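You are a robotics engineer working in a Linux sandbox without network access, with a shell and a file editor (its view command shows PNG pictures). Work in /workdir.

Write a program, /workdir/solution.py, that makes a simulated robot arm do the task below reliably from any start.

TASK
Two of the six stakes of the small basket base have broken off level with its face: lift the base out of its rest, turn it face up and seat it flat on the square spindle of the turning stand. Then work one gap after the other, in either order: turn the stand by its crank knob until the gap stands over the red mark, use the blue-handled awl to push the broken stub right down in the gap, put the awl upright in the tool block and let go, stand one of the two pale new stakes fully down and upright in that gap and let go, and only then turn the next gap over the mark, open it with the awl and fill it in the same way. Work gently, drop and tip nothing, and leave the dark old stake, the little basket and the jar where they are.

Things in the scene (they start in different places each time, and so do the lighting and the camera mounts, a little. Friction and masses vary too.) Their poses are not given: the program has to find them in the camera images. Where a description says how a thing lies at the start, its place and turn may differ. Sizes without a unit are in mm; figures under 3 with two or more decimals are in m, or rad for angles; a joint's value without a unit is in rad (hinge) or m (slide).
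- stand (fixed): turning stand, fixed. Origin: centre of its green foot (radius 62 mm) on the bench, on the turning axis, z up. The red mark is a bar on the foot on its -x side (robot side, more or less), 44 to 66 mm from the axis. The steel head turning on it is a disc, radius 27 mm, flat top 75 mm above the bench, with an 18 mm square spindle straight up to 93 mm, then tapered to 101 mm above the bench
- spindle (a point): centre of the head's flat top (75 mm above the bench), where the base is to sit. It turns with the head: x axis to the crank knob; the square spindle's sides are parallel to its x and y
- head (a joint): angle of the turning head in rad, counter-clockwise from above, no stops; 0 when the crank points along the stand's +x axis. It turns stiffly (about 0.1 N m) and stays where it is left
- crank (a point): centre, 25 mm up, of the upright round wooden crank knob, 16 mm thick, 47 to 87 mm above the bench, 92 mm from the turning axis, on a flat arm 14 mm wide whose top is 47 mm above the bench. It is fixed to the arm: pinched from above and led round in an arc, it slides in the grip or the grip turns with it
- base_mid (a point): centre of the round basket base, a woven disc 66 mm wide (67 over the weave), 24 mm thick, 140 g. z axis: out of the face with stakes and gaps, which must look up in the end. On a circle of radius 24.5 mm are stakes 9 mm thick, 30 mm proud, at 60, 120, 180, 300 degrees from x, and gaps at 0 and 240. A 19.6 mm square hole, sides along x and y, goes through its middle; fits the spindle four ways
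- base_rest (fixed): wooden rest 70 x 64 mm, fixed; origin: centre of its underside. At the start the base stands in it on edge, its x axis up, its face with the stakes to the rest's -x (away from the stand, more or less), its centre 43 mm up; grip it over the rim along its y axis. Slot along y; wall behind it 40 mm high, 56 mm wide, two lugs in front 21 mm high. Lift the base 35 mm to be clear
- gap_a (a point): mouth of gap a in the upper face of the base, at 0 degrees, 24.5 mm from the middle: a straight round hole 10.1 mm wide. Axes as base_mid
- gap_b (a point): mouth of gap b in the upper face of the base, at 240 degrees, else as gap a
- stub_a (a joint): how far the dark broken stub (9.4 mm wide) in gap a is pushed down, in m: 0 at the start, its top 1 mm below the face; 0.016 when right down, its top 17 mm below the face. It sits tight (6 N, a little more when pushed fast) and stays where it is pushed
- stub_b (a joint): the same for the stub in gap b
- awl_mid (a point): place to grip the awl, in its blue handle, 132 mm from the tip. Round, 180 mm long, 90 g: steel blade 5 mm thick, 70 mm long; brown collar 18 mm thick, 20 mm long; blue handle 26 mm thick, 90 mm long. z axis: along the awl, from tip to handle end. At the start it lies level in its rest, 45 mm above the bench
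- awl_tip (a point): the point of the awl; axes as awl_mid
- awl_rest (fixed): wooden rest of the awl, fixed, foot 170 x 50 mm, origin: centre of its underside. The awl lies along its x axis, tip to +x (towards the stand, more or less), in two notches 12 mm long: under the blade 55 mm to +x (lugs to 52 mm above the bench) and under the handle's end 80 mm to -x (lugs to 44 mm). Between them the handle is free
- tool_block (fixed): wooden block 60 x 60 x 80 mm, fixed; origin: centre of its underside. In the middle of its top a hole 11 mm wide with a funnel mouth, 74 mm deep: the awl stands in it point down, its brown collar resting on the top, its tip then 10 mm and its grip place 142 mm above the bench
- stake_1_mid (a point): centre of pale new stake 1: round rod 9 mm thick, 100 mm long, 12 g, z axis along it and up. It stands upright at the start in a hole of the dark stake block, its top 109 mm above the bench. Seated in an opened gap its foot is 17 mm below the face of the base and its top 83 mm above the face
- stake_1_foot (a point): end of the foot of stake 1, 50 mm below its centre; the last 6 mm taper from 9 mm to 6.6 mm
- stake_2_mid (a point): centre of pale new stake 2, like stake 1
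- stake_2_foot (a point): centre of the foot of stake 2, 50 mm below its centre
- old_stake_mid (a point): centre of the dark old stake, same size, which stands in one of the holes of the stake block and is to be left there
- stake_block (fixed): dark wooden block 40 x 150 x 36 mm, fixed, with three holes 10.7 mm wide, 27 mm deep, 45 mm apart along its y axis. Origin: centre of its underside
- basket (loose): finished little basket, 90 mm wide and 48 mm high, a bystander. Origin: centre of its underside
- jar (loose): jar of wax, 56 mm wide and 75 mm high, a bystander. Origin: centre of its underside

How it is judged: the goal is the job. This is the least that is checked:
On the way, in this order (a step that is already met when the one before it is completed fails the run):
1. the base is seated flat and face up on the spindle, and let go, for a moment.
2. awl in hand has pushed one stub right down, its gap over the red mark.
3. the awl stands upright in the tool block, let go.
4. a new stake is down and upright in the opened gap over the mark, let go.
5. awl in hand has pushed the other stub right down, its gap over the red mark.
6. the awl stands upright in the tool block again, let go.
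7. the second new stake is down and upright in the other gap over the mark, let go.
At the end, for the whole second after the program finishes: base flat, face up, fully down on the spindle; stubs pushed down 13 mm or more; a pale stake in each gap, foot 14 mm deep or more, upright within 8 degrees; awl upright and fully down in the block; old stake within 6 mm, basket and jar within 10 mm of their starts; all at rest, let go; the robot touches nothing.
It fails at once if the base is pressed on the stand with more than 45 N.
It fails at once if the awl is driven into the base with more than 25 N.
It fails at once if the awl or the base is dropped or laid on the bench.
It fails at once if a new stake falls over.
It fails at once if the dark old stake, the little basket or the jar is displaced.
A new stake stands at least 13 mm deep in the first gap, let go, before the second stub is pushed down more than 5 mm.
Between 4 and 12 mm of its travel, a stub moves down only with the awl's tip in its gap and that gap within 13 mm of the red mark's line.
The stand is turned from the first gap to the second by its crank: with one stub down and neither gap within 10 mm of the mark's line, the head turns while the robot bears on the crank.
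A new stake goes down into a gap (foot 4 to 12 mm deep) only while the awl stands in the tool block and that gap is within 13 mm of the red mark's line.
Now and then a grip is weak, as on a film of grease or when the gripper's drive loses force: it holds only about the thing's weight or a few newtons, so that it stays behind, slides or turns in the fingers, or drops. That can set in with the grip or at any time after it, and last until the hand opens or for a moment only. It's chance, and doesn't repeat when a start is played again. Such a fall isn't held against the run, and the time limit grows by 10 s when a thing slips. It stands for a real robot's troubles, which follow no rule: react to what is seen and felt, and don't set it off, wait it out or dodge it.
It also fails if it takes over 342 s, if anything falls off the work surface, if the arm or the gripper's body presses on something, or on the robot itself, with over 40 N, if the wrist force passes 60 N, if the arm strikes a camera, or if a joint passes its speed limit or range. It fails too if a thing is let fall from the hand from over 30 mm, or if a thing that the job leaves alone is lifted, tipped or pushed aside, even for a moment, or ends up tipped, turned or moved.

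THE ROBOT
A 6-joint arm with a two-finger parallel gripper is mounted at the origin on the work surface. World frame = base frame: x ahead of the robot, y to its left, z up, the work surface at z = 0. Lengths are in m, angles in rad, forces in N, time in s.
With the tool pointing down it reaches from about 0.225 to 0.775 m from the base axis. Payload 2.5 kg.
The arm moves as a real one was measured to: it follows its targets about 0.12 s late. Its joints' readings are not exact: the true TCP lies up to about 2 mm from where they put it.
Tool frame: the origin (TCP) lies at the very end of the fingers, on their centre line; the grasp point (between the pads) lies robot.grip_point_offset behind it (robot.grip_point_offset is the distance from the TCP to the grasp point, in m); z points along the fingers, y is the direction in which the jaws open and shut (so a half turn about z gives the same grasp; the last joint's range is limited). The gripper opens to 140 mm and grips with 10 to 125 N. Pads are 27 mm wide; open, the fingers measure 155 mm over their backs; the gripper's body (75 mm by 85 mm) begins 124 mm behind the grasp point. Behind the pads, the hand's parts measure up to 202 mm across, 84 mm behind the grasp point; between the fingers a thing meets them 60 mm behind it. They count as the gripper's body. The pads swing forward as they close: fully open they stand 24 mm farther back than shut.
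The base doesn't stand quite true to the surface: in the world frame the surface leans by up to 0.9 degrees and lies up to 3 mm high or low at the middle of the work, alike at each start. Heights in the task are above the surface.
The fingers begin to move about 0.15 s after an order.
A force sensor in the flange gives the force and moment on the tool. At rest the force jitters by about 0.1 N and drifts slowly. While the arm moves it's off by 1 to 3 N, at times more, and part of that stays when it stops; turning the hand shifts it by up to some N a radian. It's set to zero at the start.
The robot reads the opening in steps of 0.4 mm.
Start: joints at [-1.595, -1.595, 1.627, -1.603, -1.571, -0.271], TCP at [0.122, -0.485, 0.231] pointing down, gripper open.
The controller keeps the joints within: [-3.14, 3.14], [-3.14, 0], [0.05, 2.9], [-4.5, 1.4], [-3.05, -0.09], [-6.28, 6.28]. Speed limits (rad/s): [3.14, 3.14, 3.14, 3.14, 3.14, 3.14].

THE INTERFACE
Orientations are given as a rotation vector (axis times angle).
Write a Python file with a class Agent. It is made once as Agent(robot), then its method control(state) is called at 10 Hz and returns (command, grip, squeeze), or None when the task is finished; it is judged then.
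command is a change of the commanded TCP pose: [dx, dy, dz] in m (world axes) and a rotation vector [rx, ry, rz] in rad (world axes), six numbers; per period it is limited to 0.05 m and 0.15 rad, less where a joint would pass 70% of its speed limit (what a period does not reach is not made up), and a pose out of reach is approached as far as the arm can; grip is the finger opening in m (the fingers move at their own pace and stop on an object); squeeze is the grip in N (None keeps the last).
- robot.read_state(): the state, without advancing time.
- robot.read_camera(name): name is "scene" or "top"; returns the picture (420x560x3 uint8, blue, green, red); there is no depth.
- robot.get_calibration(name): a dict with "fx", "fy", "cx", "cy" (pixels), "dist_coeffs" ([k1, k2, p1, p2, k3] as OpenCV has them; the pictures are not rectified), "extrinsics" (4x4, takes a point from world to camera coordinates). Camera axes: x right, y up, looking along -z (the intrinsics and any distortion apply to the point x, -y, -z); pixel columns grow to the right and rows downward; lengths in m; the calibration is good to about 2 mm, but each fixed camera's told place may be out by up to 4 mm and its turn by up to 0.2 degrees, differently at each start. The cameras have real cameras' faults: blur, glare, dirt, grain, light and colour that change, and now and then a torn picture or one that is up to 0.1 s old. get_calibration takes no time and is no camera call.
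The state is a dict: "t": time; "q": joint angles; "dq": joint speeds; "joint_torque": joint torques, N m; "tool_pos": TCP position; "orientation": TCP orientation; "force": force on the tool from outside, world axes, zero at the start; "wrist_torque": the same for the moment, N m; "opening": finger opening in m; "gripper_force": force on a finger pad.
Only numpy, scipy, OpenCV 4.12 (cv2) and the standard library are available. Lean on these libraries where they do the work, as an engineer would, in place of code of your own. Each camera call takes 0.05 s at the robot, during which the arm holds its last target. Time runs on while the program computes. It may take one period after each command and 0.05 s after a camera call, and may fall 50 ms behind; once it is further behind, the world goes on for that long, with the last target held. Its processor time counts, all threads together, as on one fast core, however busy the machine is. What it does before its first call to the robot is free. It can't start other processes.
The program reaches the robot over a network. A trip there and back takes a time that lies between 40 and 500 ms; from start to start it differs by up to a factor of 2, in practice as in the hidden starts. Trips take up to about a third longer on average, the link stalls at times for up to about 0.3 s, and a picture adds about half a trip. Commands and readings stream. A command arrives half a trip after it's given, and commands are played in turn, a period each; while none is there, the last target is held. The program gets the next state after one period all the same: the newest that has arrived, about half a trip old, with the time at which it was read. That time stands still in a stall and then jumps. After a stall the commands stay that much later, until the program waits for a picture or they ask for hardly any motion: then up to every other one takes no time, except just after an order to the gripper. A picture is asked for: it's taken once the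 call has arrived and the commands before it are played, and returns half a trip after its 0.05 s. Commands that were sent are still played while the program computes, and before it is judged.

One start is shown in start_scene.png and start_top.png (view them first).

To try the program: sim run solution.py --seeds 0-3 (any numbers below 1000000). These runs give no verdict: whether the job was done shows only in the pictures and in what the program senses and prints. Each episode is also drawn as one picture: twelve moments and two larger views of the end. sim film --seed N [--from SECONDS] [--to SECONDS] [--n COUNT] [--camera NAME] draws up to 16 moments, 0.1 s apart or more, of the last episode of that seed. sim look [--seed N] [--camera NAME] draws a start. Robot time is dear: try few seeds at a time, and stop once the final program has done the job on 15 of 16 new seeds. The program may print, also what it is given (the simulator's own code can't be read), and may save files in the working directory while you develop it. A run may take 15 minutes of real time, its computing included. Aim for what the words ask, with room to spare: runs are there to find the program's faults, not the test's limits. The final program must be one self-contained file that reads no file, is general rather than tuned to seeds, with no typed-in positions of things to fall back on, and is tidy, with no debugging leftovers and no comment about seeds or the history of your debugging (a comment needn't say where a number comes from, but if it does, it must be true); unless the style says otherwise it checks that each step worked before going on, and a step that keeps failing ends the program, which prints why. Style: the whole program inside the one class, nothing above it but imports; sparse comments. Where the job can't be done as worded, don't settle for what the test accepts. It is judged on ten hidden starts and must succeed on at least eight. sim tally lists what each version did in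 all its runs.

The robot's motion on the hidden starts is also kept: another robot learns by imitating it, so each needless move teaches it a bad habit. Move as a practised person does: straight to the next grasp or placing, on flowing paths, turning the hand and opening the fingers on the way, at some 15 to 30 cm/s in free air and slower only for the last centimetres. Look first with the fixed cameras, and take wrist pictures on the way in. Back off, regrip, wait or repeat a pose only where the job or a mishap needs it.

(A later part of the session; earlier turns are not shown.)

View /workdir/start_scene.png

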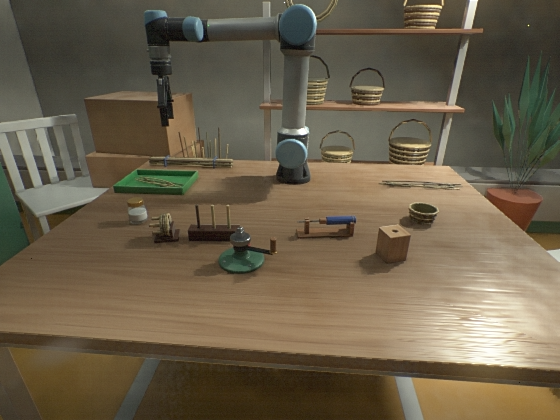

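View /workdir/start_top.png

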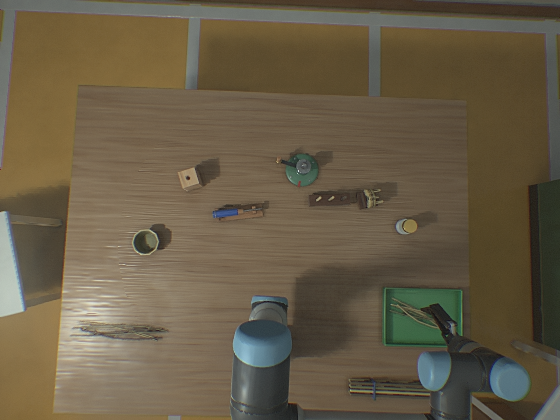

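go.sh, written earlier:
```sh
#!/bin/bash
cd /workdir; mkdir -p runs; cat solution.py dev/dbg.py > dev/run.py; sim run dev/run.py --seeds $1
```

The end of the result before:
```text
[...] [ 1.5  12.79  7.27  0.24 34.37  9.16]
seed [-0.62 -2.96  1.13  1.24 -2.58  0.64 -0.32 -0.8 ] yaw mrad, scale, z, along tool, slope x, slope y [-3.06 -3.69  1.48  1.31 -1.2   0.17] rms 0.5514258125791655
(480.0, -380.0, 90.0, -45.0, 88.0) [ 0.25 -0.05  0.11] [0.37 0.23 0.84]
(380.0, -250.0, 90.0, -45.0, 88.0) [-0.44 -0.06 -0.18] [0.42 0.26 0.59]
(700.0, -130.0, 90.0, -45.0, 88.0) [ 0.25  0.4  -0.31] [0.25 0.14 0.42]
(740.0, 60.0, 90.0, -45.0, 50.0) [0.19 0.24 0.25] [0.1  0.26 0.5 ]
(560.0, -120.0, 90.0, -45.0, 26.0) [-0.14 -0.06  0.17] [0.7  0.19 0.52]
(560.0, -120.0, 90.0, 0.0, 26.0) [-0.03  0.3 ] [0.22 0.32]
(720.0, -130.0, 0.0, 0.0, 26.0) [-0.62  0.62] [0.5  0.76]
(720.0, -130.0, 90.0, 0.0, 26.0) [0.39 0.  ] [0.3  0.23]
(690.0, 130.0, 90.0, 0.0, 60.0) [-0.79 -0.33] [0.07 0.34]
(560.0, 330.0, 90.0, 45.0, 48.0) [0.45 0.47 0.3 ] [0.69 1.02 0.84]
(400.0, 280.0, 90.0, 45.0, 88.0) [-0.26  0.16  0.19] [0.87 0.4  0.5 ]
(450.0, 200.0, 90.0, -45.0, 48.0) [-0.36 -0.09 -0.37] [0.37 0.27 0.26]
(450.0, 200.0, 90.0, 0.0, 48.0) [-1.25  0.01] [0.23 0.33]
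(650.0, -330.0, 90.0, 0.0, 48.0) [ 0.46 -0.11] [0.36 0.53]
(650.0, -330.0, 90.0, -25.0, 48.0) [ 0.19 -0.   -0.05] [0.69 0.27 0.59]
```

```bash
cd /workdir; cp solution.py dev/v1.py; python3 - <<'E'
s=open('solution.py').read()
def cut(a,b): 
    i=s.index(a); return i,s.index(b,i)
def rep(a,b,new):
    global s
    i,j=cut(a,b); s=s[:i]+new+s[j:]
rep("    class Lost(Exception)","    FRINGE",'''    class Mishap(Exception):
        pass

    # Calibration of the cell: bench height and slopes in the robot's frame, turn and scale of
    # the cameras' view against the arm's, colour fringes of the lenses (blue, red).
    BENCH = (-2.6, 0.0045, 0.0150)
    SKEW = np.array([[-0.003, 0.003, 0], [-0.003, -0.003, 0], [0, 0, 0]])
''')
s=s.replace('''    GAPS = (0.0''','''    WIDTH = dict(base=67, awl=26, stake_1=9, stake_2=9)
    STAKES = ("stake_1", "stake_2")
    GAPS = (0.0''')
s=s.replace('''pad_a=(-.8, .5, .5), pad_b=(-.8, .5, .5),
        back_a=(-.8, .5, .5), back_b=(-.8, .5, .5), glass=(.25, .55, .5), cap=(.1, -.4, .1),
        inside=(-.25, .1, .45), new=(.3, .1, .35))''','''glass=(.25, .55, .5), cap=(.1, -.4, .1),
        inside=(-.25, .1, .45), new=(.3, .1, .35),
        pad_a=(-.8, .5, .5), pad_b=(-.8, .5, .5), back_a=(-.8, .5, .5), back_b=(-.8, .5, .5))
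    FIRST_FINGER_LABEL = 1 + 6 * list(PAINT).index("pad_a")
    CHANNELS = np.float32([[.33, .34, .33], [-1, 0, 1], [-.8, 1.6, -.8]])''')
rep("        self.offset = np.zeros(3)","    def control",'''        self.offset, self.doubt = np.zeros(3), np.diag([25.0, 25.0, 0.5])
        self.sent = self.pose(1000 * self.state["tool_pos"], self.state["orientation"])
        start = np.linalg.inv(self.bench) @ self.sent
        self.goal = np.array([0, 0, 0, np.arctan2(-start[0, 1], start[1, 1]), 0])
        self.goal = self.felt()
        self.leave, self.last_move = np.zeros(3), np.zeros(5)
        self.opening, self.squeeze = 140.0, 20.0
        self.things, self.held, self.in_hand = {}, None, None
        self.crank = self.mark = self.empty = None
        self.seated = self.turned = self.opened = False
        self.gaps, self.stub_top = [], self.FACE - 1
        self.job = self.work()

''')
s=s.replace("self.bench @ self.pose(-self.offset) @ self.hand","self.bench @ self.pose(-self.arm_error(self.goal[:3])) @ self.hand")
rep("    def work(self):","    # ---------------------------------------------------------------- room and reach",'''    def work(self):
        self.survey()
        mishaps = []
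        while step := self.next_step():
            try:
                yield from step()
            except self.Mishap as why:
                print("Mishap:", why)
                mishaps.append((step, len(self.gaps)))
                if mishaps.count(mishaps[-1]) > 3:
                    raise self.Failure(f"{step.__name__} keeps failing: {why}")
                yield from self.recover()

    def next_step(self):
        if not self.seated:
            return self.seat_base
        if not self.gaps:
            return None
        if self.held == "awl" or (self.opened and not self.stands("awl")):
            return self.stow_awl
        if self.opened:
            return self.fill_gap
        return self.open_gap if self.turned else self.turn_stand

    def seat_base(self):
        if not self.held:
            yield from self.fetch("base")
        axis, yaw = self.things["stand"][:3, 3], self.plan_base_yaw()

        def over(z):
            return self.placing(axis + z * self.UP, yaw)
        yield from self.present(over, 132, ("scene",))
        height, bears = yield from self.lower(over, [(119, 70), (114, 30), (103, 8), (89.5, 25), (83, 3.5)], 14, 90)
        self.note("base seated", height, bears)
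        if not bears and height < 90:
            yield from self.wait(2)
            self.inspect(("scene",))
            base = self.hand(self.goal) @ self.in_hand
            height = 87 + abs(base[2, 3] - 87) + 100 * (1 - base[2, 2])
        if height > 90:
            self.leave = 30 * self.UP
            raise self.Mishap("the base does not go down on the spindle")
        yield from self.release(self.flat(*axis[:2], yaw, 87), 86, 50)
        self.note_seated()

    def note_seated(self):
        self.seated = True
        self.gaps = sorted(self.GAPS, key=lambda gap: abs(self.turn_needed(gap)))

    def plan_base_yaw(self):
        seat = self.things["stand"][:3, 3] + 87 * self.UP

        def merit(yaw):
            q = self.placing(seat, yaw)
            turn = min(abs(self.wrap(self.mark - yaw - gap)) for gap in self.GAPS)
            return self.merit(q, 86, ("stand",)) - 3 * abs(q[3] - self.goal[3]) - 2 * turn
        return max(self.crank + np.arange(4) * np.pi / 2, key=merit)

    def turn_needed(self, gap):
        return self.wrap(self.mark - self.yaw_of(self.things["base"]) - gap)

    def turn_stand(self):
        turn, axis = self.turn_needed(self.gaps[0]), self.things["stand"][:3, 3]
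        self.note("turn", np.degrees(turn))
        if abs(turn) > np.radians(2):
            def on_knob(a):
                return np.r_[axis + self.polar(self.CRANK_RADIUS, self.crank + a, 80), self.crank + a, 0]
            grasp = self.nearest(on_knob(0), turn)
            yield from self.travel(grasp, 35 * self.UP, 36)
            self.leave = 35 * self.UP
            zero = self.state["force"].copy()
            yield from self.close(10)
            if abs(1000 * self.state["opening"] - 15) > 4:
                yield from self.let_go(36)
                raise self.Mishap("the crank knob is not between the fingers")
            yield from self.lead_knob([grasp - on_knob(0) + on_knob(a) for a in np.linspace(0, turn, 30)[1:]], zero, turn)
            yield from self.let_go(36)
            self.spin_head(turn)
        self.turned = True

    def lead_knob(self, arc, zero, turn):
        """Follows the arc, giving way along the radius; how far it gives tells where the axis lies."""
        axis, given = self.things["stand"][:3, 3], 0.0
        for q in self.timed(arc, 170) + [arc[-1]] * 2:
            radial = self.polar(1, np.arctan2(*(self.felt()[:2] - axis[:2])[::-1]))
            pull = (self.state["force"] - zero) @ radial
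            given += np.clip(0.025 * pull, -0.3, 0.3) * self.fresh
            self.goal = q + np.r_[given * (q[:3] - axis) * (1, 1, 0) / self.CRANK_RADIUS, 0, 0]
            yield from self.wait(1)
        self.note("crank gave", given, pull, self.polar(1, self.crank + turn) - self.polar(1, self.crank))
        self.correct_arm([self.polar(1, self.crank + turn) - self.polar(1, self.crank)], [-given], 0.6)

    def spin_head(self, turn):
        axis = self.things["stand"][:3, 3]
        spin = self.pose(axis) @ self.flat(0, 0, turn) @ self.pose(-axis)
        for name in ["base"] + [n for n in self.STAKES if self.stands(n)]:
            self.things[name] = spin @ self.things[name]
        self.crank += turn

    def gap_point(self, z):
        return np.r_[self.apply(self.things["base"], self.polar(self.GAP_RADIUS, self.gaps[0]))[:2], z]

    def stands(self, name):
        """Whether the awl is in the tool block, or a stake in the base."""
        holder = self.things["block" if name == "awl" else "stand"][:2, 3]
        T = self.things.get(name)
        return T is not None and T[2, 2] > 0.95 and np.linalg.norm(T[:2, 3] - holder) < 30

    def open_gap(self):
        yield from self.fetch("awl", self.check_work)

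        def over(z):
            return self.upright(self.gap_point(z), -np.pi / 2)
        yield from self.present(over, self.FACE + 42, ("top", "scene"))
        yield from self.push_stub(over)
        self.opened = True

    def push_stub(self, over):
        """Pushes until the stub bottoms; a force that stays below the stub's own means the awl slides."""
        zones = [(self.FACE + 12, 90), (self.FACE + 5, 50), (self.FACE + 1, 20), (self.FACE - 3, 2.4),
                 (self.STUB_DOWN + 2, 11), (self.STUB_DOWN - 3, 1.6)]
        touched, blocked = False, 0
        for height, force in self.descent(over, zones, 8.5, 9.5):
            self.leave = (self.FACE + 36 - height) * self.UP
            if force > 3.5 and not touched:
                touched = True
                self.note("stub touched", height)
                if self.stub_top > self.FACE - 2:
                    zones[4:] = [(height - 15.4, 11), (min(height - 20, self.STUB_DOWN - 2), 1.6)]
            if force > 9.5 and height < self.STUB_DOWN + 2.5:
                self.note("stub down", height)
                return
            if force > 5:
                self.stub_top = np.clip(height, self.STUB_DOWN, self.stub_top)
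            blocked += force > 9.5
            if blocked > 8:
                raise self.Mishap("the awl bears on something that does not give")
            if height < self.stub_top - 4:
                break
            yield from self.wait(1)
        raise self.Mishap("the awl slides in the fingers")

    def stow_awl(self):
        if not self.held:
            yield from self.fetch("awl")
        hole = self.things["block"][:3, 3]
        lean = self.block_lean()

        def over(z):
            return self.upright(hole + z * self.UP, lean)
        if self.trusted:
            yield from self.travel(over(86), 14 * self.UP)
        else:
            yield from self.present(over, 105, ("scene",))
        height, bears = yield from self.lower(over, [(86, 60), (73, 25), (20, 80), (12.5, 35), (5, 4)], 6, 16)
        self.note("awl stood", height, bears)
        if height > 16:
            self.leave = (100 - height) * self.UP
            raise self.Mishap("the awl does not go down in the block")
        yield from self.release(self.pose(hole + 10 * self.UP), 48, 45)

    def block_lean(self):
        grip = self.things["block"][:3, 3] + (10 + self.AWL_GRIP) * self.UP
        return max(np.radians([-90, -110, -130, -150]),
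                   key=lambda a: self.merit(np.r_[grip, a, np.pi / 4], 48, ("awl", "block")) + a)

    def fill_gap(self):
        name = self.held or next(n for n in self.STAKES if not self.stands(n))
        if not self.held:
            yield from self.fetch(name, self.check_work)
        aside = np.zeros(3)

        def over(z):
            return self.upright(self.gap_point(z) + aside, -np.pi / 2)
        yield from self.present(over, self.FACE + 42, ("scene",))
        zones = [(self.FACE + 12, 90), (self.FACE + 5, 50), (self.FACE + 1.5, 20), (self.FACE - 1.5, 3.5),
                 (self.FACE - 6, 8), (self.STUB_DOWN + 1.5, 16), (self.STUB_DOWN - 3, 3)]
        tries = [(0, 0)] + [(2.2, a) for a in (180, 0, 120, 300, 60, 240)] + [(4.2, a) for a in range(0, 360, 36)]
        for k, (radius, angle) in enumerate(tries):
            if k:
                aside = self.polar(radius, np.radians(angle))
                yield from self.follow([self.goal + np.r_[(self.FACE + 1.5 - height) * self.UP, 0, 0], over(self.FACE + 1.5)], 20)
            height, bears = yield from self.lower(over, zones, 5, self.STUB_DOWN + 3)
            self.note("stake", radius, angle, height, bears)
            if height < self.STUB_DOWN + 3:
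                break
        if not bears:
            height = yield from self.check_depth(over, zones, height)
        if height > self.STUB_DOWN + 3:
            self.leave = 36 * self.UP
            raise self.Mishap("the stake does not find the gap")
        self.correct_arm([(1, 0, 0)], [-aside[0]], 0.8 if k else 3)
        yield from self.release(self.pose(self.gap_point(self.STUB_DOWN)), 26, 40)
        self.gap_filled()
        if not self.gaps:
            yield from self.follow([self.goal + np.r_[self.leave + 30 * self.UP, 0, 0]], 150)
            self.leave = np.zeros(3)
            yield from self.wait(2)
            self.check_standing(self.pictures(("scene",)))

    def check_depth(self, over, zones, height):
        """No bottom was felt, so the stake slid: how far it slid shows whether it was in the gap."""
        before = self.in_hand[:3, 3].copy()
        self.leave = 45 * self.UP
        yield from self.present(over, self.FACE + 42, ("scene",))
        slid = np.linalg.norm(self.in_hand[:3, 3] - before)
        if height + slid > self.FACE - 6:
            return height + slid
        return (yield from self.lower(over, zones[:-1] + [(self.STUB_DOWN, 3)], 5, self.STUB_DOWN + 3))[0]

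    def gap_filled(self):
        self.filled = self.gaps.pop(0)
        self.turned = self.opened = False
        self.stub_top = self.FACE - 1

    # ---------------------------------------------------------------- mishaps

    def recover(self):
        """Brakes, and finds again whatever is not where it should be."""
        self.trusted = False
        for share in (0.6, 0.25):
            self.goal = self.goal + share * self.last_move * (self.missing is not None)
            yield
        if not self.held and self.missing is None:
            yield from self.let_go(self.open_for)
        if self.missing:
            name, self.missing = self.missing, None
            yield from self.find_again(name)

    def find_again(self, name):
        yield from self.wait(3)
        T = self.seen_in_holder(name, self.pictures(("top", "scene")))
        if T is None:
            yield from self.travel(self.nearest(np.array([300, -200, 260, np.pi / 2, 0])), np.zeros(3))
            yield from self.wait(2)
            pics = self.pictures(("top", "scene"), 2)
            T = self.seen_in_holder(name, pics)
            T = self.seen_lying(name, pics) if T is None else T
        self.things[name] = T
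        self.note("found again", name, T)
        if name == "base" and T[2, 3] > 80:
            self.note_seated()
        elif name in self.STAKES and self.stands(name):
            self.gap_filled()

    # ---------------------------------------------------------------- gripping

    def fetch(self, name, meanwhile=None):
        grasp, opening, lift = self.plan_grasp(name)
        back = -self.hand(grasp)[:3, 2]
        if self.doubt[0, 0] > 4:
            yield from self.travel(grasp + np.r_[70 * back, 0, 0], 20 * back, opening)
            yield from self.wait(2)
            self.register_hand()
            yield from self.follow([grasp + np.r_[20 * back, 0, 0], grasp], [130, 80])
        else:
            yield from self.travel(grasp, (38 if name in self.STAKES else 48) * back, opening)
        self.leave = 48 * back
        yield from self.close(25, meanwhile)
        if 1000 * self.state["opening"] < self.WIDTH[name] - 6:
            yield from self.let_go(opening)
            yield from self.follow([grasp + np.r_[70 * back, 0, 0]], 120)
            self.lose(name, f"the {name} is not between the fingers")
        self.in_hand = np.linalg.inv(self.hand(self.goal)) @ self.things.pop(name)
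        self.in_hand[1, 3] -= self.apply(self.in_hand, self.grip_point(name))[1]
        self.held, self.trusted, self.leave = name, False, lift * self.UP

    def grip_point(self, name):
        return self.UP * (0 if name == "base" else self.AWL_GRIP if name == "awl" else self.STAKE_GRIP)

    def plan_grasp(self, name):
        """Hand pose, opening and lift for a thing, such that the hand can then stand it upright."""
        T, width = self.things[name], self.WIDTH[name]
        point, opening = self.apply(T, self.grip_point(name)), width + 20
        heading, slope = np.arctan2(T[1, 2], T[0, 2]), np.arcsin(np.clip(T[2, 2], -1, 1))
        if name == "awl" and self.stands(name):
            return self.nearest(np.r_[point, self.block_lean(), np.pi / 4]), opening, 84
        if name in self.STAKES and slope > 1.3:
            return self.nearest(np.r_[point, self.yaw_of(self.things["rack"]) + np.pi / 2, 0]), opening, 38
        if slope > 1.3:
            options = [(a, 0) for a in np.radians(np.arange(0, 180, 15))]
        else:
            options = [(heading, a) for a in np.radians([60, 45, 38, 30, 22, 15, 0, -20]) if 0.7 < np.pi / 2 - slope - a < 1.35]
        if not options:
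            raise self.Failure(f"the {name} lies so that the hand cannot turn it upright")

        def grasp(azimuth, tilt):
            q = self.nearest(np.r_[point, azimuth, tilt])
            q[:3] += self.setback(width) * self.hand(q)[:3, 2]
            lowest = q[2] - (self.tip[2, 3] - self.setback(width)) * np.cos(tilt) - 13.5 * abs(np.sin(tilt))
            q[2] += max(0, 2 - lowest)
            return q

        def merit(q):
            return self.merit(q, opening, (name, "rest", "awl_rest")) - 4 * abs(abs(q[4]) - np.pi / 4) - abs(q[3] - self.goal[3])
        best = max((grasp(*option) for option in options), key=merit)
        if self.merit(best, opening, (name, "rest", "awl_rest")) < -3:
            raise self.Failure(f"there is no room to grip the {name}")
        return best, opening, 40 if name == "base" else 25

    def close(self, squeeze, meanwhile=None):
        self.open_for, self.opening, self.squeeze = self.opening, 0.0, squeeze
        yield from self.wait(1)
        if meanwhile:
            meanwhile()
        before = np.inf
        for _ in range(20):
            yield from self.wait(1)
            now = 1000 * self.state["opening"]
            if self.state["gripper_force"] > 0.5 * squeeze or (self.fresh and before <= now < self.open_for - 4):
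                break
            before = now

    def let_go(self, opening):
        self.open_for = self.opening = opening
        for _ in range(20):
            if 1000 * self.state["opening"] > opening - 12:
                return
            yield from self.wait(1)
        raise self.Failure("the fingers do not open")

    def release(self, place, opening, back_off):
        self.things[self.held], self.held = place, None
        yield from self.let_go(opening)
        self.leave = -back_off * self.hand(self.goal)[:3, 2]

    def lose(self, name, why):
        self.things.pop(name, None)
        self.held, self.missing, self.leave = None, name, 10 * self.UP
        raise self.Mishap(why)

    def present(self, over, height, cameras):
        """Carries the held thing to a height above its place and measures how it lies in the hand."""
        yield from self.travel(over(height), 15 * self.UP)
        for _ in range(3):
            yield from self.wait(2)
            self.inspect(cameras)
            if np.linalg.norm((over(height) - self.goal) * self.LEVER) < 12:
                return
            yield from self.follow([over(height + 8), over(height)], 80)
        raise self.Mishap(f"the {self.held} keeps moving in the fingers")

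    def upright(self, point, lean=None):
        """Hand pose that stands the held thing's origin at the point, the hand leaning to that azimuth."""
        z = self.in_hand[:3, 2]
        tilt, azimuth = np.arctan2(z[0], -z[2]), self.goal[3]
        if abs(tilt) > 1.45:
            raise self.Failure(f"the {self.held} has turned too far in the fingers")
        if lean is not None and abs(tilt) < 0.35:
            azimuth += self.wrap(2 * (lean - azimuth)) / 2
        elif lean is not None:
            azimuth += self.wrap(lean + np.pi * (tilt < 0) - azimuth)
        q = np.array([0, 0, 0, azimuth, tilt])
        q[:3] = point - (self.hand(q) @ self.in_hand)[:3, 3]
        return q

    def placing(self, point, yaw):
        q = self.upright(point)
        q[3] += self.wrap(yaw - self.yaw_of(self.hand(q) @ self.in_hand))
        q[:3] += point - (self.hand(q) @ self.in_hand)[:3, 3]
        return q

    def nearest(self, q, turn_ahead=0.0):
        """Of a grasp and its half turn, the one that turns the wrist less and keeps it in range."""
        def cost(halves):
            change = q[3] + halves * np.pi - self.goal[3]
            return abs(change) + 10 * max(0, abs(self.state["q"][5] - change - turn_ahead) - 3.8)
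        halves = min(range(-8, 9), key=cost)
        return np.r_[q[:3], q[3] + halves * np.pi, q[4] * (-1) ** abs(halves)]

    # ---------------------------------------------------------------- motion

    def wait(self, periods):
        for _ in range(periods):
            yield
            if self.held and self.state["opening"] < 0.002:
                self.lose(self.held, f"the {self.held} slipped out of the fingers")

    def arm_error(self, point):
        """Where the cameras see the hand, less where the joints put it."""
        return self.offset + self.SKEW @ (point - (550, 0, 0))

    def correct_arm(self, directions, errors, sigma):
        """Kalman update of the arm's error from errors seen along some directions."""
        H = np.array(directions, float)
        gain = self.doubt @ H.T @ np.linalg.inv(H @ self.doubt @ H.T + sigma ** 2 * np.eye(len(H)))
        change = gain @ errors
        self.doubt = self.doubt - gain @ H @ self.doubt + np.diag([0.15, 0.15, 0])
        self.offset = self.offset + change
        self.goal = self.goal + np.r_[change, 0, 0]
        self.note("offset", self.offset, change)
        return change

    def felt(self):
        tool = self.pose(1000 * self.state["tool_pos"], self.state["orientation"])
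        point = (np.linalg.inv(self.bench) @ tool @ np.linalg.inv(self.tip))[:3, 3]
        return np.r_[point + self.arm_error(point), self.goal[3:]]

    def timed(self, poses, speeds):
        """One pose per period through the poses, within limits on speed, joint speed and acceleration."""
        corners = np.vstack([self.goal, poses])
        lengths = np.linalg.norm(np.diff(corners, axis=0) * self.LEVER, axis=1) + 1e-3
        swing = abs(self.wrap(np.diff([self.arm(q)[0] for q in corners], axis=0))).max(1) + 1e-9
        speeds, marks = np.minimum(speeds, 1.8 * lengths / swing), np.r_[0, np.cumsum(lengths)]
        s = np.linspace(0, marks[-1], 200)
        v = speeds[np.clip(np.searchsorted(marks, s) - 1, 0, None)]
        v[[0, -1]] = 0
        v = np.sqrt(np.min(v[None] ** 2 + 2 * 600 * abs(s[:, None] - s[None]), axis=1))
        t = np.r_[0, np.cumsum(2 * s[1] / (v[1:] + v[:-1]))]
        along = np.interp(np.linspace(0, t[-1], int(np.ceil(t[-1] / 0.1)) + 1), t, s)
        return list(np.column_stack([np.interp(along, marks, c) for c in corners.T])[1:])

    def follow(self, poses, speeds):
        for q in self.timed(poses, speeds):
            self.last_move, self.goal = q - self.goal, q
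            yield from self.wait(1)

    def travel(self, target, arrive, opening=None):
        """Leaves straight, arcs over whatever is in the way and comes in straight from `arrive`."""
        origin, away = self.goal[:3], np.linalg.norm(self.leave)
        start, end = self.goal + np.r_[self.leave, 0, 0], target + np.r_[arrive, 0, 0]
        width = self.WIDTH[self.held] if self.held else min(100, max(self.opening, opening or 0))
        obstacles, u = self.obstacles(), np.linspace(0, 1, 33)[:, None]
        span = np.linalg.norm(end[:3] - start[:3])
        out, into = (min(span / 4, 40) * d / (np.linalg.norm(d) + 1e-6) for d in (self.leave, arrive))
        arcs = []
        for rise_out, rise_in in sorted(product((0, 40, 90, 160, 240), repeat=2), key=sum):
            a, b = start + np.r_[out + rise_out * self.UP, 0, 0], end + np.r_[into + rise_in * self.UP, 0, 0]
            arc = (1 - u) ** 3 * start + 3 * u * (1 - u) ** 2 * a + 3 * u ** 2 * (1 - u) * b + u ** 3 * end
            room = self.clearance(arc, width, obstacles, self.held)
            wanted = np.minimum(np.minimum(room[0] + 60 * u[:, 0], room[-1] + 60 * (1 - u[:, 0])) - 2, 22)
            arcs.append((np.max(wanted - room), arc))
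            if arcs[-1][0] <= 0:
                break
        arc = min(arcs, key=lambda c: c[0] + 0.02 * c[1][:, 2].max())[1]
        self.note("travel", min(a[0] for a in arcs), len(arcs), max(self.arm(q)[1] for q in arc))
        if max(self.arm(q)[1] for q in arc) > 812:
            raise self.Failure("the way is out of the arm's reach")
        self.leave = np.zeros(3)
        for _ in self.follow([*arc, target], [120] + [290] * (len(arc) - 1) + [100]):
            if opening and (np.linalg.norm(self.goal[:3] - origin) > away or np.allclose(self.goal, target)):
                self.opening = opening
            yield

    def descent(self, over, zones, firm, limit):
        """Steps the goal down through (height, speed) zones; yields the held thing's height and load.

        The hand gives way sideways, creeps above the `firm` load and holds above the limit.
        """
        def pace(height):
            return next((v for z, v in zones if height > z + 1e-6), zones[-1][1])
        ordered = (self.hand(self.goal) @ self.in_hand)[2, 3]
        stray, given, speed, idle = self.goal - over(ordered), np.zeros(5), 0, 0
        zero, self.last_move = self.state["force"].copy(), np.zeros(5)
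        while idle < 6:
            force = self.state["force"] - zero
            height = ordered + self.felt()[2] - self.goal[2]
            if force[2] > limit:
                ordered = max(ordered, height - 0.7)
            elif self.fresh or speed > 30:
                speed = min(pace(ordered), pace(height), speed + 35, 1.5 if force[2] > firm else np.inf)
                floor = next((z for (z, v), (_, slower) in zip(zones, zones[1:]) if ordered > z + 1e-6 and slower < v), zones[-1][0])
                ordered = max(ordered - 0.1 * speed, min(floor, ordered))
                idle += ordered <= zones[-1][0]
            side = np.linalg.norm(force[:2]) + 1e-6
            if self.fresh and speed < 30:
                given[:2] += force[:2] / side * np.clip(0.03 * (side - 2), 0, 0.25)
            stray = 0.4 * stray
            self.goal = over(ordered) + stray + given
            yield height, force[2]

    def lower(self, over, zones, limit, seat):
        """Lowers the held thing until it bears; returns its height and whether it bears."""
        blocked, height = 0, None
        for height, force in self.descent(over, zones, 3, limit):
            blocked += force > limit
            if blocked > 5 or (force > 3 and height < seat and self.goal[2] > self.felt()[2] - 2.5):
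                self.goal[2] = self.felt()[2]
                return height, True
            yield from self.wait(1)
        return height, False

''')
s=s.replace("import cv2\n","from itertools import product\n\nimport cv2\n",1)
s=s.replace("    UP = np","    LEVER = np.array([1, 1, 1, 220, 220])\n    UP = np")
s=s.replace("self.things, self.held, self.in_hand = {}, None, None","self.things, self.held, self.in_hand = {}, None, None\n        self.trusted, self.missing, self.open_for, self.filled = False, None, self.opening, None")
s=s.replace("def clearance(self, poses, width, obstacles):","def clearance(self, poses, width, obstacles, load=None):").replace("""        if self.held:
            ring = [self.polar(r, a, z) for z, r in self.sections(self.held)""","""        if load:
            ring = [self.polar(r, a, z) for z, r in self.sections(load)""")
s=s.replace('''        if "knob" not in ignore:
            found.append(''','''        found.append(''')
rep("    def stretch(self","    # ---------------------------------------------------------------- seeing",'''    def arm(self, q):
        """Joint angles (up to constants), shoulder-to-wrist stretch (817 when straight) and links for a pose."""
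        H = self.hand(q)
        along, shoulder = H[:3, 2], 162.5 * self.UP
        wrist = q[:3] - 325 * along
        pan = np.arctan2(wrist[1], wrist[0]) - np.arcsin(min(1, 133.3 / np.hypot(*wrist[:2])))
        ahead, left = self.polar(1, pan), self.polar(1, pan + np.pi / 2)
        link = np.cross(along, left)
        link /= np.linalg.norm(link)
        joint = wrist - 99.7 * link
        stretch = np.hypot(joint @ ahead, joint[2] - 162.5)
        lift = np.arctan2(joint[2] - 162.5, joint @ ahead) + np.arccos(min(1, (425 ** 2 + stretch ** 2 - 392.2 ** 2) / (850 * stretch)))
        elbow = shoulder + 425 * (np.cos(lift) * ahead + np.sin(lift) * self.UP)
        fore = np.arctan2((joint - elbow)[2], (joint - elbow) @ ahead)
        angles = [pan, lift, fore - lift, np.arctan2(link[2], link @ ahead) - fore,
                  np.arccos(along @ left), np.arctan2(link @ H[:3, 1], link @ H[:3, 0])]
        links = [(shoulder + 138 * left, elbow + 138 * left, 70), (elbow, joint - 133 * left, 60), (joint - 190 * left, joint, 55),
                 (joint - 60 * link, wrist, 55), (wrist - 60 * along, q[:3] - 125 * along, 52), (q[:3] - 125 * along, q[:3], 30)]
        return angles, stretch, links

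    def merit(self, q, width, ignore):
        """Room around a hand pose, less a penalty for nearing the end of the arm's reach."""
        backed = q - np.r_[60 * self.hand(q)[:3, 2], 0, 0]
        room = self.clearance([q, (q + backed) / 2, backed], width, self.obstacles(ignore)).min()
        return min(room, 15) - max(0, self.arm(backed)[1] - 785)

''')
s=s.replace('''        self.crank, self.mark = places["stand"][2:]
''','''        self.crank, self.mark = places["stand"][2:]
        self.empty = feats
''')
rep("    def register_hand","    def scenery",'''    def register_hand(self):
        """Measures where the cameras see the fingers against where the arm puts them."""
        fingers = self.put(self.hand(self.goal), self.finger_parts(self.opening))
        for _ in range(3):
            pics = self.pictures(("top", "scene"))
            feats = {n: self.features(pic) for n, pic in pics.items()}
            start = self.match_both(feats, fingers, self.grid((1, 0, 0), (0, 1, 0), 10, 1))[1]
            views = [(self.cams[n], pic, self.scenery()) for n, pic in pics.items()]
            shift, quality = self.fit(views, lambda x: self.put(self.pose(x), fingers), start, [1, 1, 1], [5, 5, 1], 6, True)
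            self.note("hand", start, shift, quality)
            if quality > 0.7:
                self.correct_arm(np.eye(3), shift, 0.9)
                return
        raise self.Failure("the fingers cannot be made out in the pictures")

    def check_work(self):
        """Measures the base on the stand and checks what has been done so far."""
        pics = self.pictures(("top", "scene"))
        self.check_standing(pics)
        base, axis = self.things["base"], self.things["stand"]
        masked = self.scenery(self.STAKES + ("awl", "block")) + self.arm_parts()
        views = [(self.cams[n], pic, masked if n == "top" else self.scenery(self.STAKES)) for n, pic in pics.items()]

        def placed(x):
            return self.flat(*(axis[:2, 3] + x[:2]), self.yaw_of(base) + x[2], 87)

        def model(x):
            return self.put(axis, self.stand_parts(self.crank + x[3], self.mark)) + self.put(placed(x), self.parts("base"))
        x, quality = self.fit(views, model, np.zeros(4), [1, 1, 0.04, 0.015], [0.6, 0.6, 0.05, 0.03], 5)
        self.note("base", x[:2], np.degrees(x[2:]), quality, np.degrees(self.turn_needed(self.gaps[0]) - x[2]))
        if quality < 0.5:
            raise self.Failure("the base is not seen on the stand")
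        self.things["base"], self.crank = placed(x), self.crank + x[3]
        if not self.opened and abs(self.turn_needed(self.gaps[0])) > np.radians(12):
            self.turned = False
            raise self.Mishap("the gap is not over the mark")

    def check_standing(self, pics):
        for name in self.STAKES + (("awl",) if self.opened or not self.gaps else ()):
            if self.stands(name):
                quality = self.fit_standing(name, self.things[name], {"scene": pics["scene"]})[1]
                self.note("standing", name, quality)

    def fit_standing(self, name, T, pics):
        """Fits the lean of a rod that stands in a hole."""
        def leaning(x):
            return T @ self.pose(turn=(x[0], x[1], 0))
        masked = self.scenery([n for n in self.things if n != name and n not in ("awl_rest", "rest", "jar", "basket")])
        views = [(self.cams[n], pic, masked + (self.arm_parts() if n == "top" else [])) for n, pic in pics.items()]
        x, quality = self.fit(views, lambda x: self.put(leaning(x), self.parts(name)), [0, 0], [0.012, 0.012], [0.04, 0.015], 5)
        return leaning(x), quality

    def inspect(self, cameras):
        """Measures how the held thing lies in the hand; it can only slide along the pads and turn between them."""
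        pics = self.pictures(cameras)
        hand, name = self.hand(self.goal), self.held
        fingers = self.put(hand, self.finger_parts(self.WIDTH[name]))
        views = [(self.cams[n], pic, []) for n, pic in pics.items()]
        side = [(self.cams["scene"], pics["scene"], self.scenery([n for n in self.STAKES if self.stands(n)]))]

        def drawn(in_hand):
            return fingers + self.put(hand @ in_hand, self.parts(name))

        def refined(start, views, across):
            x, quality = self.fit(views, lambda x: drawn(self.pose(x[:3], (0, x[3], 0)) @ start), np.zeros(4),
                                  [1, 1, 1, 0.015], [1.5, across, 1.5, 0.03], 5)
            return self.pose(x[:3], (0, x[3], 0)) @ start, quality

        def slid(start):
            slides = np.arange(-28, 29, 4)
            seen = np.array([self.evidence(side, drawn(start @ self.pose(d * self.UP))) for d in slides])
            self.note("slides", (seen / seen[7] * 100).round())
            return start @ self.pose(slides[np.argmax(seen * np.where(slides == 0, 1.05, 1))] * self.UP)
        across = 1.5 if len(cameras) > 1 else 0.05
        found, quality = refined(self.in_hand if name == "base" else slid(self.in_hand), views, across)
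        if quality < 0.6:
            feats, moves = {"scene": self.features(pics["scene"])}, self.grid(hand[:3, 0], hand[:3, 2], 30, 2)
            guesses = []
            for turn in np.radians(np.arange(-90, 91, 5)):
                start = self.pose(turn=(0, turn, 0)) @ self.in_hand
                score, move = self.match_both(feats, self.put(hand @ start, self.parts(name)), moves)
                guesses.append((score, self.pose(move @ hand[:3, :3]) @ start))
            others = [refined(slid(refined(start, side, 0.05)[0]), side, 0.05) for _, start in sorted(guesses, key=lambda c: -c[0])[:3]]
            found, quality = max([(found, quality + 0.05)] + others, key=lambda c: c[1])
        change = found @ np.linalg.inv(self.in_hand)
        self.note("inspect", name, change[:3, 3], np.degrees(np.arctan2(change[0, 2], change[2, 2])), quality)
        if len(cameras) > 1:
            self.correct_arm([hand[:3, 1]], [change[1, 3]], 0.7)
            found[1, 3] -= change[1, 3]
        self.in_hand, self.trusted = found, True

    def seen_in_holder(self, name, pics):
        return None

    def seen_lying(self, name, pics):
        raise self.Failure("lost")

    def arm_parts(self):
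        parts = []
        for a, b, radius in self.arm(self.goal)[2]:
            T = self.pose(a, Rotation.align_vectors([b - a], [self.UP])[0].as_rotvec())
            parts += self.put(T, [self.rod("steel", radius, (-20, np.linalg.norm(b - a) + 20), (0, 0, 0))])
        return parts

''')
rep("    def fit(self","    # ---------------------------------------------------------------- drawing",'''    def explain(self, view, parts, blur, fingers_count=False):
        """Explains a (camera, picture, parts to mask) view by drawn parts.

        Each visible face gets the colour that suits it best; the background is filled in from around the parts.
        """
        cam, pic, masked = view
        u, v, w, h = window = self.window(cam, parts, 7)
        seen, labels = 1 - self.mask(cam, masked, window, 1), self.draw(cam, parts, window, 6)
        used = np.union1d([0, 1], np.flatnonzero(np.bincount(labels.ravel()) >= 4))
        index = np.zeros(256, int)
        index[used] = np.arange(len(used))
        cell = np.arange(h * 6)[:, None] // 6 * w + np.arange(w * 6) // 6
        cover = np.bincount((cell * len(used) + index[labels]).ravel(), minlength=w * h * len(used))
        cover = self.soft(np.float32(cover.reshape(h, w, -1)) / 36, blur)
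        image = pic[v:v + h, u:u + w] @ self.CHANNELS.T
        mean = image.mean((0, 1))
        outside = np.dstack([image, np.ones((h, w), np.float32)]) * (seen * (cover[..., 0] > 0.965))[..., None]
        filled = self.soft(outside, 1.3) + 0.02 * self.soft(outside, 4) + 1e-5 * np.r_[mean, 1]
        back = np.float32(filled[..., :3] / filled[..., 3:])
        image = self.soft(image, np.sqrt(blur ** 2 - 0.16))
        A, b = cover[..., 1:].reshape(w * h, -1), (image - cover[..., :1] * back).reshape(-1, 3)
        weight = near = (seen * (cover[..., 0] < 0.99)).ravel()
        if near.sum() < 10:
            return None
        for _ in range(2):
            solve = np.linalg.solve((A.T * weight) @ A + 0.01 * np.eye(A.shape[1]), A.T * weight)
            colours = mean + solve @ (b - A.sum(1, keepdims=True) * mean)
            residual = b - A @ colours
            error = (residual ** 2).sum(1)
            noise = np.median(error[near > 0]) + 2
            weight = near / (1 + error / (20 * noise))
        palette = np.zeros((256, 1, 4), np.float32)
        palette[1:, 0, :3], palette[used[1:], 0, :3], palette[0, 0, 3] = mean, colours, 1
        counted = near if fingers_count else near * (A[:, used[1:] >= self.FIRST_FINGER_LABEL].sum(1) < 0.02)
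        return SimpleNamespace(
            window=window, back=back, palette=palette, A=A, solve=solve, residual=residual, weight=weight / (10 * noise),
            error=error @ counted, contrast=((image - back) ** 2).sum(2).ravel() @ counted, image=image, seen=seen)

    def evidence(self, views, parts):
        return sum(e.contrast - e.error for e in (self.explain(view, parts, 0.7) for view in views) if e)

    def fit(self, views, model, start, steps, spread, rounds, fingers_count=False):
        """Gauss-Newton fit of a drawn model to views; returns the parameters and the share of contrast explained."""
        x, steps = np.array(start, float), np.array(steps, float)
        pull = (steps / spread) ** 2
        for left in range(rounds, 0, -1):
            blur = 0.7 if left < 5 else 0.95
            H, g, error, contrast = np.diag(pull), pull * (start - x) / steps, 1e-6, 1e-6
            parts, variants = model(x), [model(x + s * d) for d in np.diag(steps) for s in (1, -1)]
            for view in views:
                if not (e := self.explain(view, parts, blur, fingers_count)):
                    continue
                labels = [cv2.merge([self.draw(view[0], variant, e.window, 6)] * 4) for variant in variants]
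                drawn = [cv2.resize(cv2.LUT(picture, e.palette), e.window[2:], interpolation=cv2.INTER_AREA) for picture in labels]
                changes = [self.soft(plus - minus, blur) / 2 for plus, minus in zip(drawn[::2], drawn[1::2])]
                J = np.array([(c[..., :3] + c[..., 3:] * e.back).reshape(-1, 3) for c in changes])
                J -= e.A @ (e.solve @ J)
                weighted = (J * e.weight[:, None]).reshape(len(x), -1)
                H += weighted @ J.reshape(len(x), -1).T
                g += weighted @ e.residual.ravel()
                error, contrast = error + e.error, contrast + e.contrast
                if left == 1 and hasattr(self, "dbg"): self.dbg(e.image @ np.linalg.inv(self.CHANNELS).T, (e.image - e.residual.reshape(e.image.shape)) @ np.linalg.inv(self.CHANNELS).T * (0.6 + 0.4 * e.seen[..., None]))
            step = np.linalg.solve(H, g)
            x += steps * step * min(1, 3 / (np.abs(step).max() + 1e-9))
        return x, 1 - error / contrast

    @staticmethod
    def soft(picture, sigma):
        return cv2.GaussianBlur(picture, (0, 0), sigma)

''')
s=s.replace("from itertools import product\n","from itertools import product\nfrom types import SimpleNamespace\n")
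s=s.replace('''end, h = self.tip[2, 3] - self.setback(width), width / 2''','''end, h = self.tip[2, 3] - self.setback(width) - 0.3, width / 2''').replace('(-13.5, 13.5), sorted((k * h','(-12.9, 12.9), sorted((k * h').replace('(("pad", 7.5, (30, 0)), ("back", 12, (65, 30)))','(("pad", 7.5, (33, 0)), ("back", 10, (65, 33)))')
open('solution.py','w').write(s)
d=open('dev/dbg.py').read()
d=d.replace("'width', 'opening'","'gaps', 'opened', 'doubt', 'seated', 'opening'").replace("'fitted', 'travel')","'fitted', 'travel', 'slides')")
open('dev/dbg.py','w').write(d)
E
./go.sh 2-4
```

```text
seed 2: ran (46.48 s, 3.56 s of it while the program computed)
  peaks (forces smoothed over 0.04 s; joint_speed as a share of its limit): {'wrist_N': 10.16, 'joint_speed': 0.43}
  printed:
    6.1 hand [ 3. -2.  0.] [ 2.59  0.09 -0.63] 0.9
    6.1 offset [ 2.5   0.09 -0.24] [ 2.5   0.09 -0.24]
    10.6 inspect base [ 0.59  0.   -0.18] 1.05 0.93
    14.4 base seated 88.3 True
    /workdir/runs/r_86132.pkl
    14.8 turn 69.72
    20.3 crank gave -0.22 -0.18 [-0.77  0.85  0.  ]
    20.3 offset [ 2.41  0.19 -0.24] [-0.1   0.11  0.  ]
    23.3 base [-0.57 -0.02] [-0.98  0.05] 0.88 0.98
    26.7 inspect awl [ 0.66 -0.18  0.98] -0.13 0.91
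    26.7 offset [ 2.51  0.25 -0.24] [0.11 0.05 0.  ]
    29.3 stub touched 98.04
    33.1 stub down 81.16
    37.8 awl stood 11.0 True
    41.3 standing awl 0.94
    41.3 base [-0.24 -0.46] [0.57 0.16] 0.87 0.41
    44.0 inspect stake_1 [ -0.88  -0.   -23.19] 89.36 0.82
    Stopped: the stake_1 has turned too far in the fingers
seed 3: ran (101.81 s, 4.48 s of it while the program computed)
  peaks (forces smoothed over 0.04 s; joint_speed as a share of its limit): {'wrist_N': 11.3, 'joint_speed': 0.4}
  printed:
    5.9 hand [0. 0. 0.] [ 0.2  -1.75  0.77] 0.96
    5.9 offset [ 0.19 -1.7   0.29] [ 0.19 -1.7   0.29]
    10.4 inspect base [-0.51  0.    0.38] 0.78 0.9
    13.7 base seated 89.79 True
    14.1 turn 87.76
    /workdir/runs/r_217.pkl
    19.4 crank gave -0.07 -0.47 [0.91 1.04 0.  ]
    19.4 offset [ 0.22 -1.67  0.29] [0.03 0.03 0.  ]
    23.1 base [-0.53  0.45] [0.1  0.18] 0.84 -0.1
    26.5 inspect awl [-0.47  0.42  0.38] -0.57 0.82
    26.5 offset [ 0.48 -1.8   0.29] [ 0.26 -0.13  0.  ]
    28.6 stub touched 99.01
    32.5 stub down 82.18
    36.5 awl stood 11.93 True
    39.9 standing awl 0.94
    39.9 base [-0.66  0.24] [ 0.27 -0.17] 0.86 -0.37
    43.0 inspect stake_1 [ 2.4   0.   -0.71] 0.83 0.61
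    45.7 stake 0 0 99.16 True
    47.2 stake 2.2 180 99.14 True
    48.8 stake 2.2 0 99.16 True
    50.3 stake 2.2 120 99.03 True
    51.9 stake 2.2 300 99.17 True
    53.4 stake 2.2 60 98.95 True
    54.9 stake 2.2 240 99.21 True
    56.5 stake 4.2 0 99.21 True
    58.0 stake 4.2 36 99.08 True
    61.2 stake 4.2 72 82.5 True
    61.2 offset [-0.06 -1.62  0.29] [-0.53  0.18  0.  ]
    61.6 turn 119.63
    68.0 crank gave 0.43 1.48 [-1.53  0.8   0.  ]
    68.0 offset [ 0.09 -1.78  0.29] [ 0.15 -0.16  0.  ]
    71.1 standing stake_1 0.49
    71.1 base [-0.04 -0.99] [-1.41  0.72] 0.85 1.41
    74.2 inspect awl [1.2  0.3  0.12] -0.73 0.82
    74.2 offset [ 0.21 -1.71  0.29] [0.12 0.07 0.  ]
    76.7 stub touched 98.02
    80.3 stub down 81.2
    84.7 awl stood 10.9 True
    88.3 standing stake_1 0.58
    88.3 standing awl 0.94
    88.3 base [-0.16 -0.89] [-0.55  0.19] 0.88 1.96
    92.0 inspect stake_2 [-24.63   0.    34.35] -71.39 0.43
    96.7 inspect stake_2 [-12.94  -0.     2.19] -5.22 0.61
    97.9 inspect stake_2 [-13.4   -0.     1.64] -4.74 0.61
    Mishap: the stake_2 keeps moving in the fingers
    99.7 inspect stake_2 [-13.53  -0.     0.77] -4.41 0.63
    Stopped: the stake_2 has turned too far in the fingers
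seed 4: ran (121.29 s, 5.16 s of it while the program computed)
  peaks (forces smoothed over 0.04 s; joint_speed as a share of its limit): {'wrist_N': 10.9, 'joint_speed': 0.5}
  printed:
    6.3 hand [0. 0. 0.] [-1.01 -1.66  0.04] 0.96
    6.3 offset [-0.98 -1.61  0.02] [-0.98 -1.61  0.02]
    10.9 inspect base [-0.83 -0.    0.61] 2.01 0.95
    14.3 base seated 88.63 True
    /workdir/runs/r_84764.pkl
    14.8 turn 65.0
    20.1 crank gave 0.28 0.6 [-0.71  0.81  0.  ]
    20.1 offset [-0.85 -1.76  0.02] [ 0.13 -0.15  0.  ]
    23.2 base [-0.31  0.29] [-0.89 -0.33] 0.9 0.89
    26.8 inspect awl [-1.13  0.11  1.91] -0.73 0.86
    26.8 offset [-0.78 -1.73  0.02] [0.06 0.03 0.  ]
    29.4 stub touched 97.87
    33.1 stub down 80.94
    37.6 awl stood 10.72 True
    41.2 standing awl 0.95
    41.2 base [-0.42 -0.23] [ 0.23 -0.16] 0.91 0.65
    44.6 inspect stake_1 [9.6  0.   9.26] -76.99 0.73
    49.5 inspect stake_1 [-5.17  0.    6.05] 74.46 0.67
    54.3 inspect stake_1 [5.   0.   5.71] -78.68 0.67
    Mishap: the stake_1 keeps moving in the fingers
    60.1 inspect stake_1 [18.72 -0.01 -1.61] -0.73 0.66
    61.0 inspect stake_1 [-8.73  0.   23.53] 79.11 0.65
    65.9 inspect stake_1 [ 0.19  0.   -0.14] 1.52 0.62
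    68.4 stake 0 0 98.67 True
    70.1 stake 2.2 180 98.62 True
    72.0 stake 2.2 0 98.73 True
    73.9 stake 2.2 120 98.68 True
    75.8 stake 2.2 300 98.72 True
    77.6 stake 2.2 60 98.63 True
    79.4 stake 2.2 240 98.69 True
    81.3 stake 4.2 0 98.74 True
    83.0 stake 4.2 36 98.65 True
    86.6 stake 4.2 72 81.85 True
    86.6 offset [-1.32 -1.89  0.02] [-0.54 -0.16  0.  ]
    87.0 turn 120.65
    92.8 crank gave 1.38 -1.14 [-1.26 -1.2   0.  ]
    92.8 offset [-0.98 -1.26  0.02] [0.34 0.63 0.  ]
    96.4 standing stake_1 0.77
    96.4 base [-0.47 -1.31] [0.63 0.11] 0.92 -0.63
    99.3 inspect awl [1.   0.32 0.52] -0.96 0.83
    99.3 offset [-0.84 -1.33  0.02] [ 0.15 -0.07  0.  ]
    102.1 stub touched 97.64
    105.6 stub down 80.85
    110.0 awl stood 10.57 True
    113.8 standing stake_1 0.35
    113.8 standing awl 0.95
    113.8 base [-0.43 -0.9 ] [-0.94 -0.13] 0.89 0.31
    Mishap: the stake_2 slipped out of the fingers
    Stopped: lost
seed 2 drawn, picture: /workdir/pics/film_22_2.png
seed 3 drawn, picture: /workdir/pics/film_22_3.png
seed 4 drawn, picture: /workdir/pics/film_22_4.png
3 run
```

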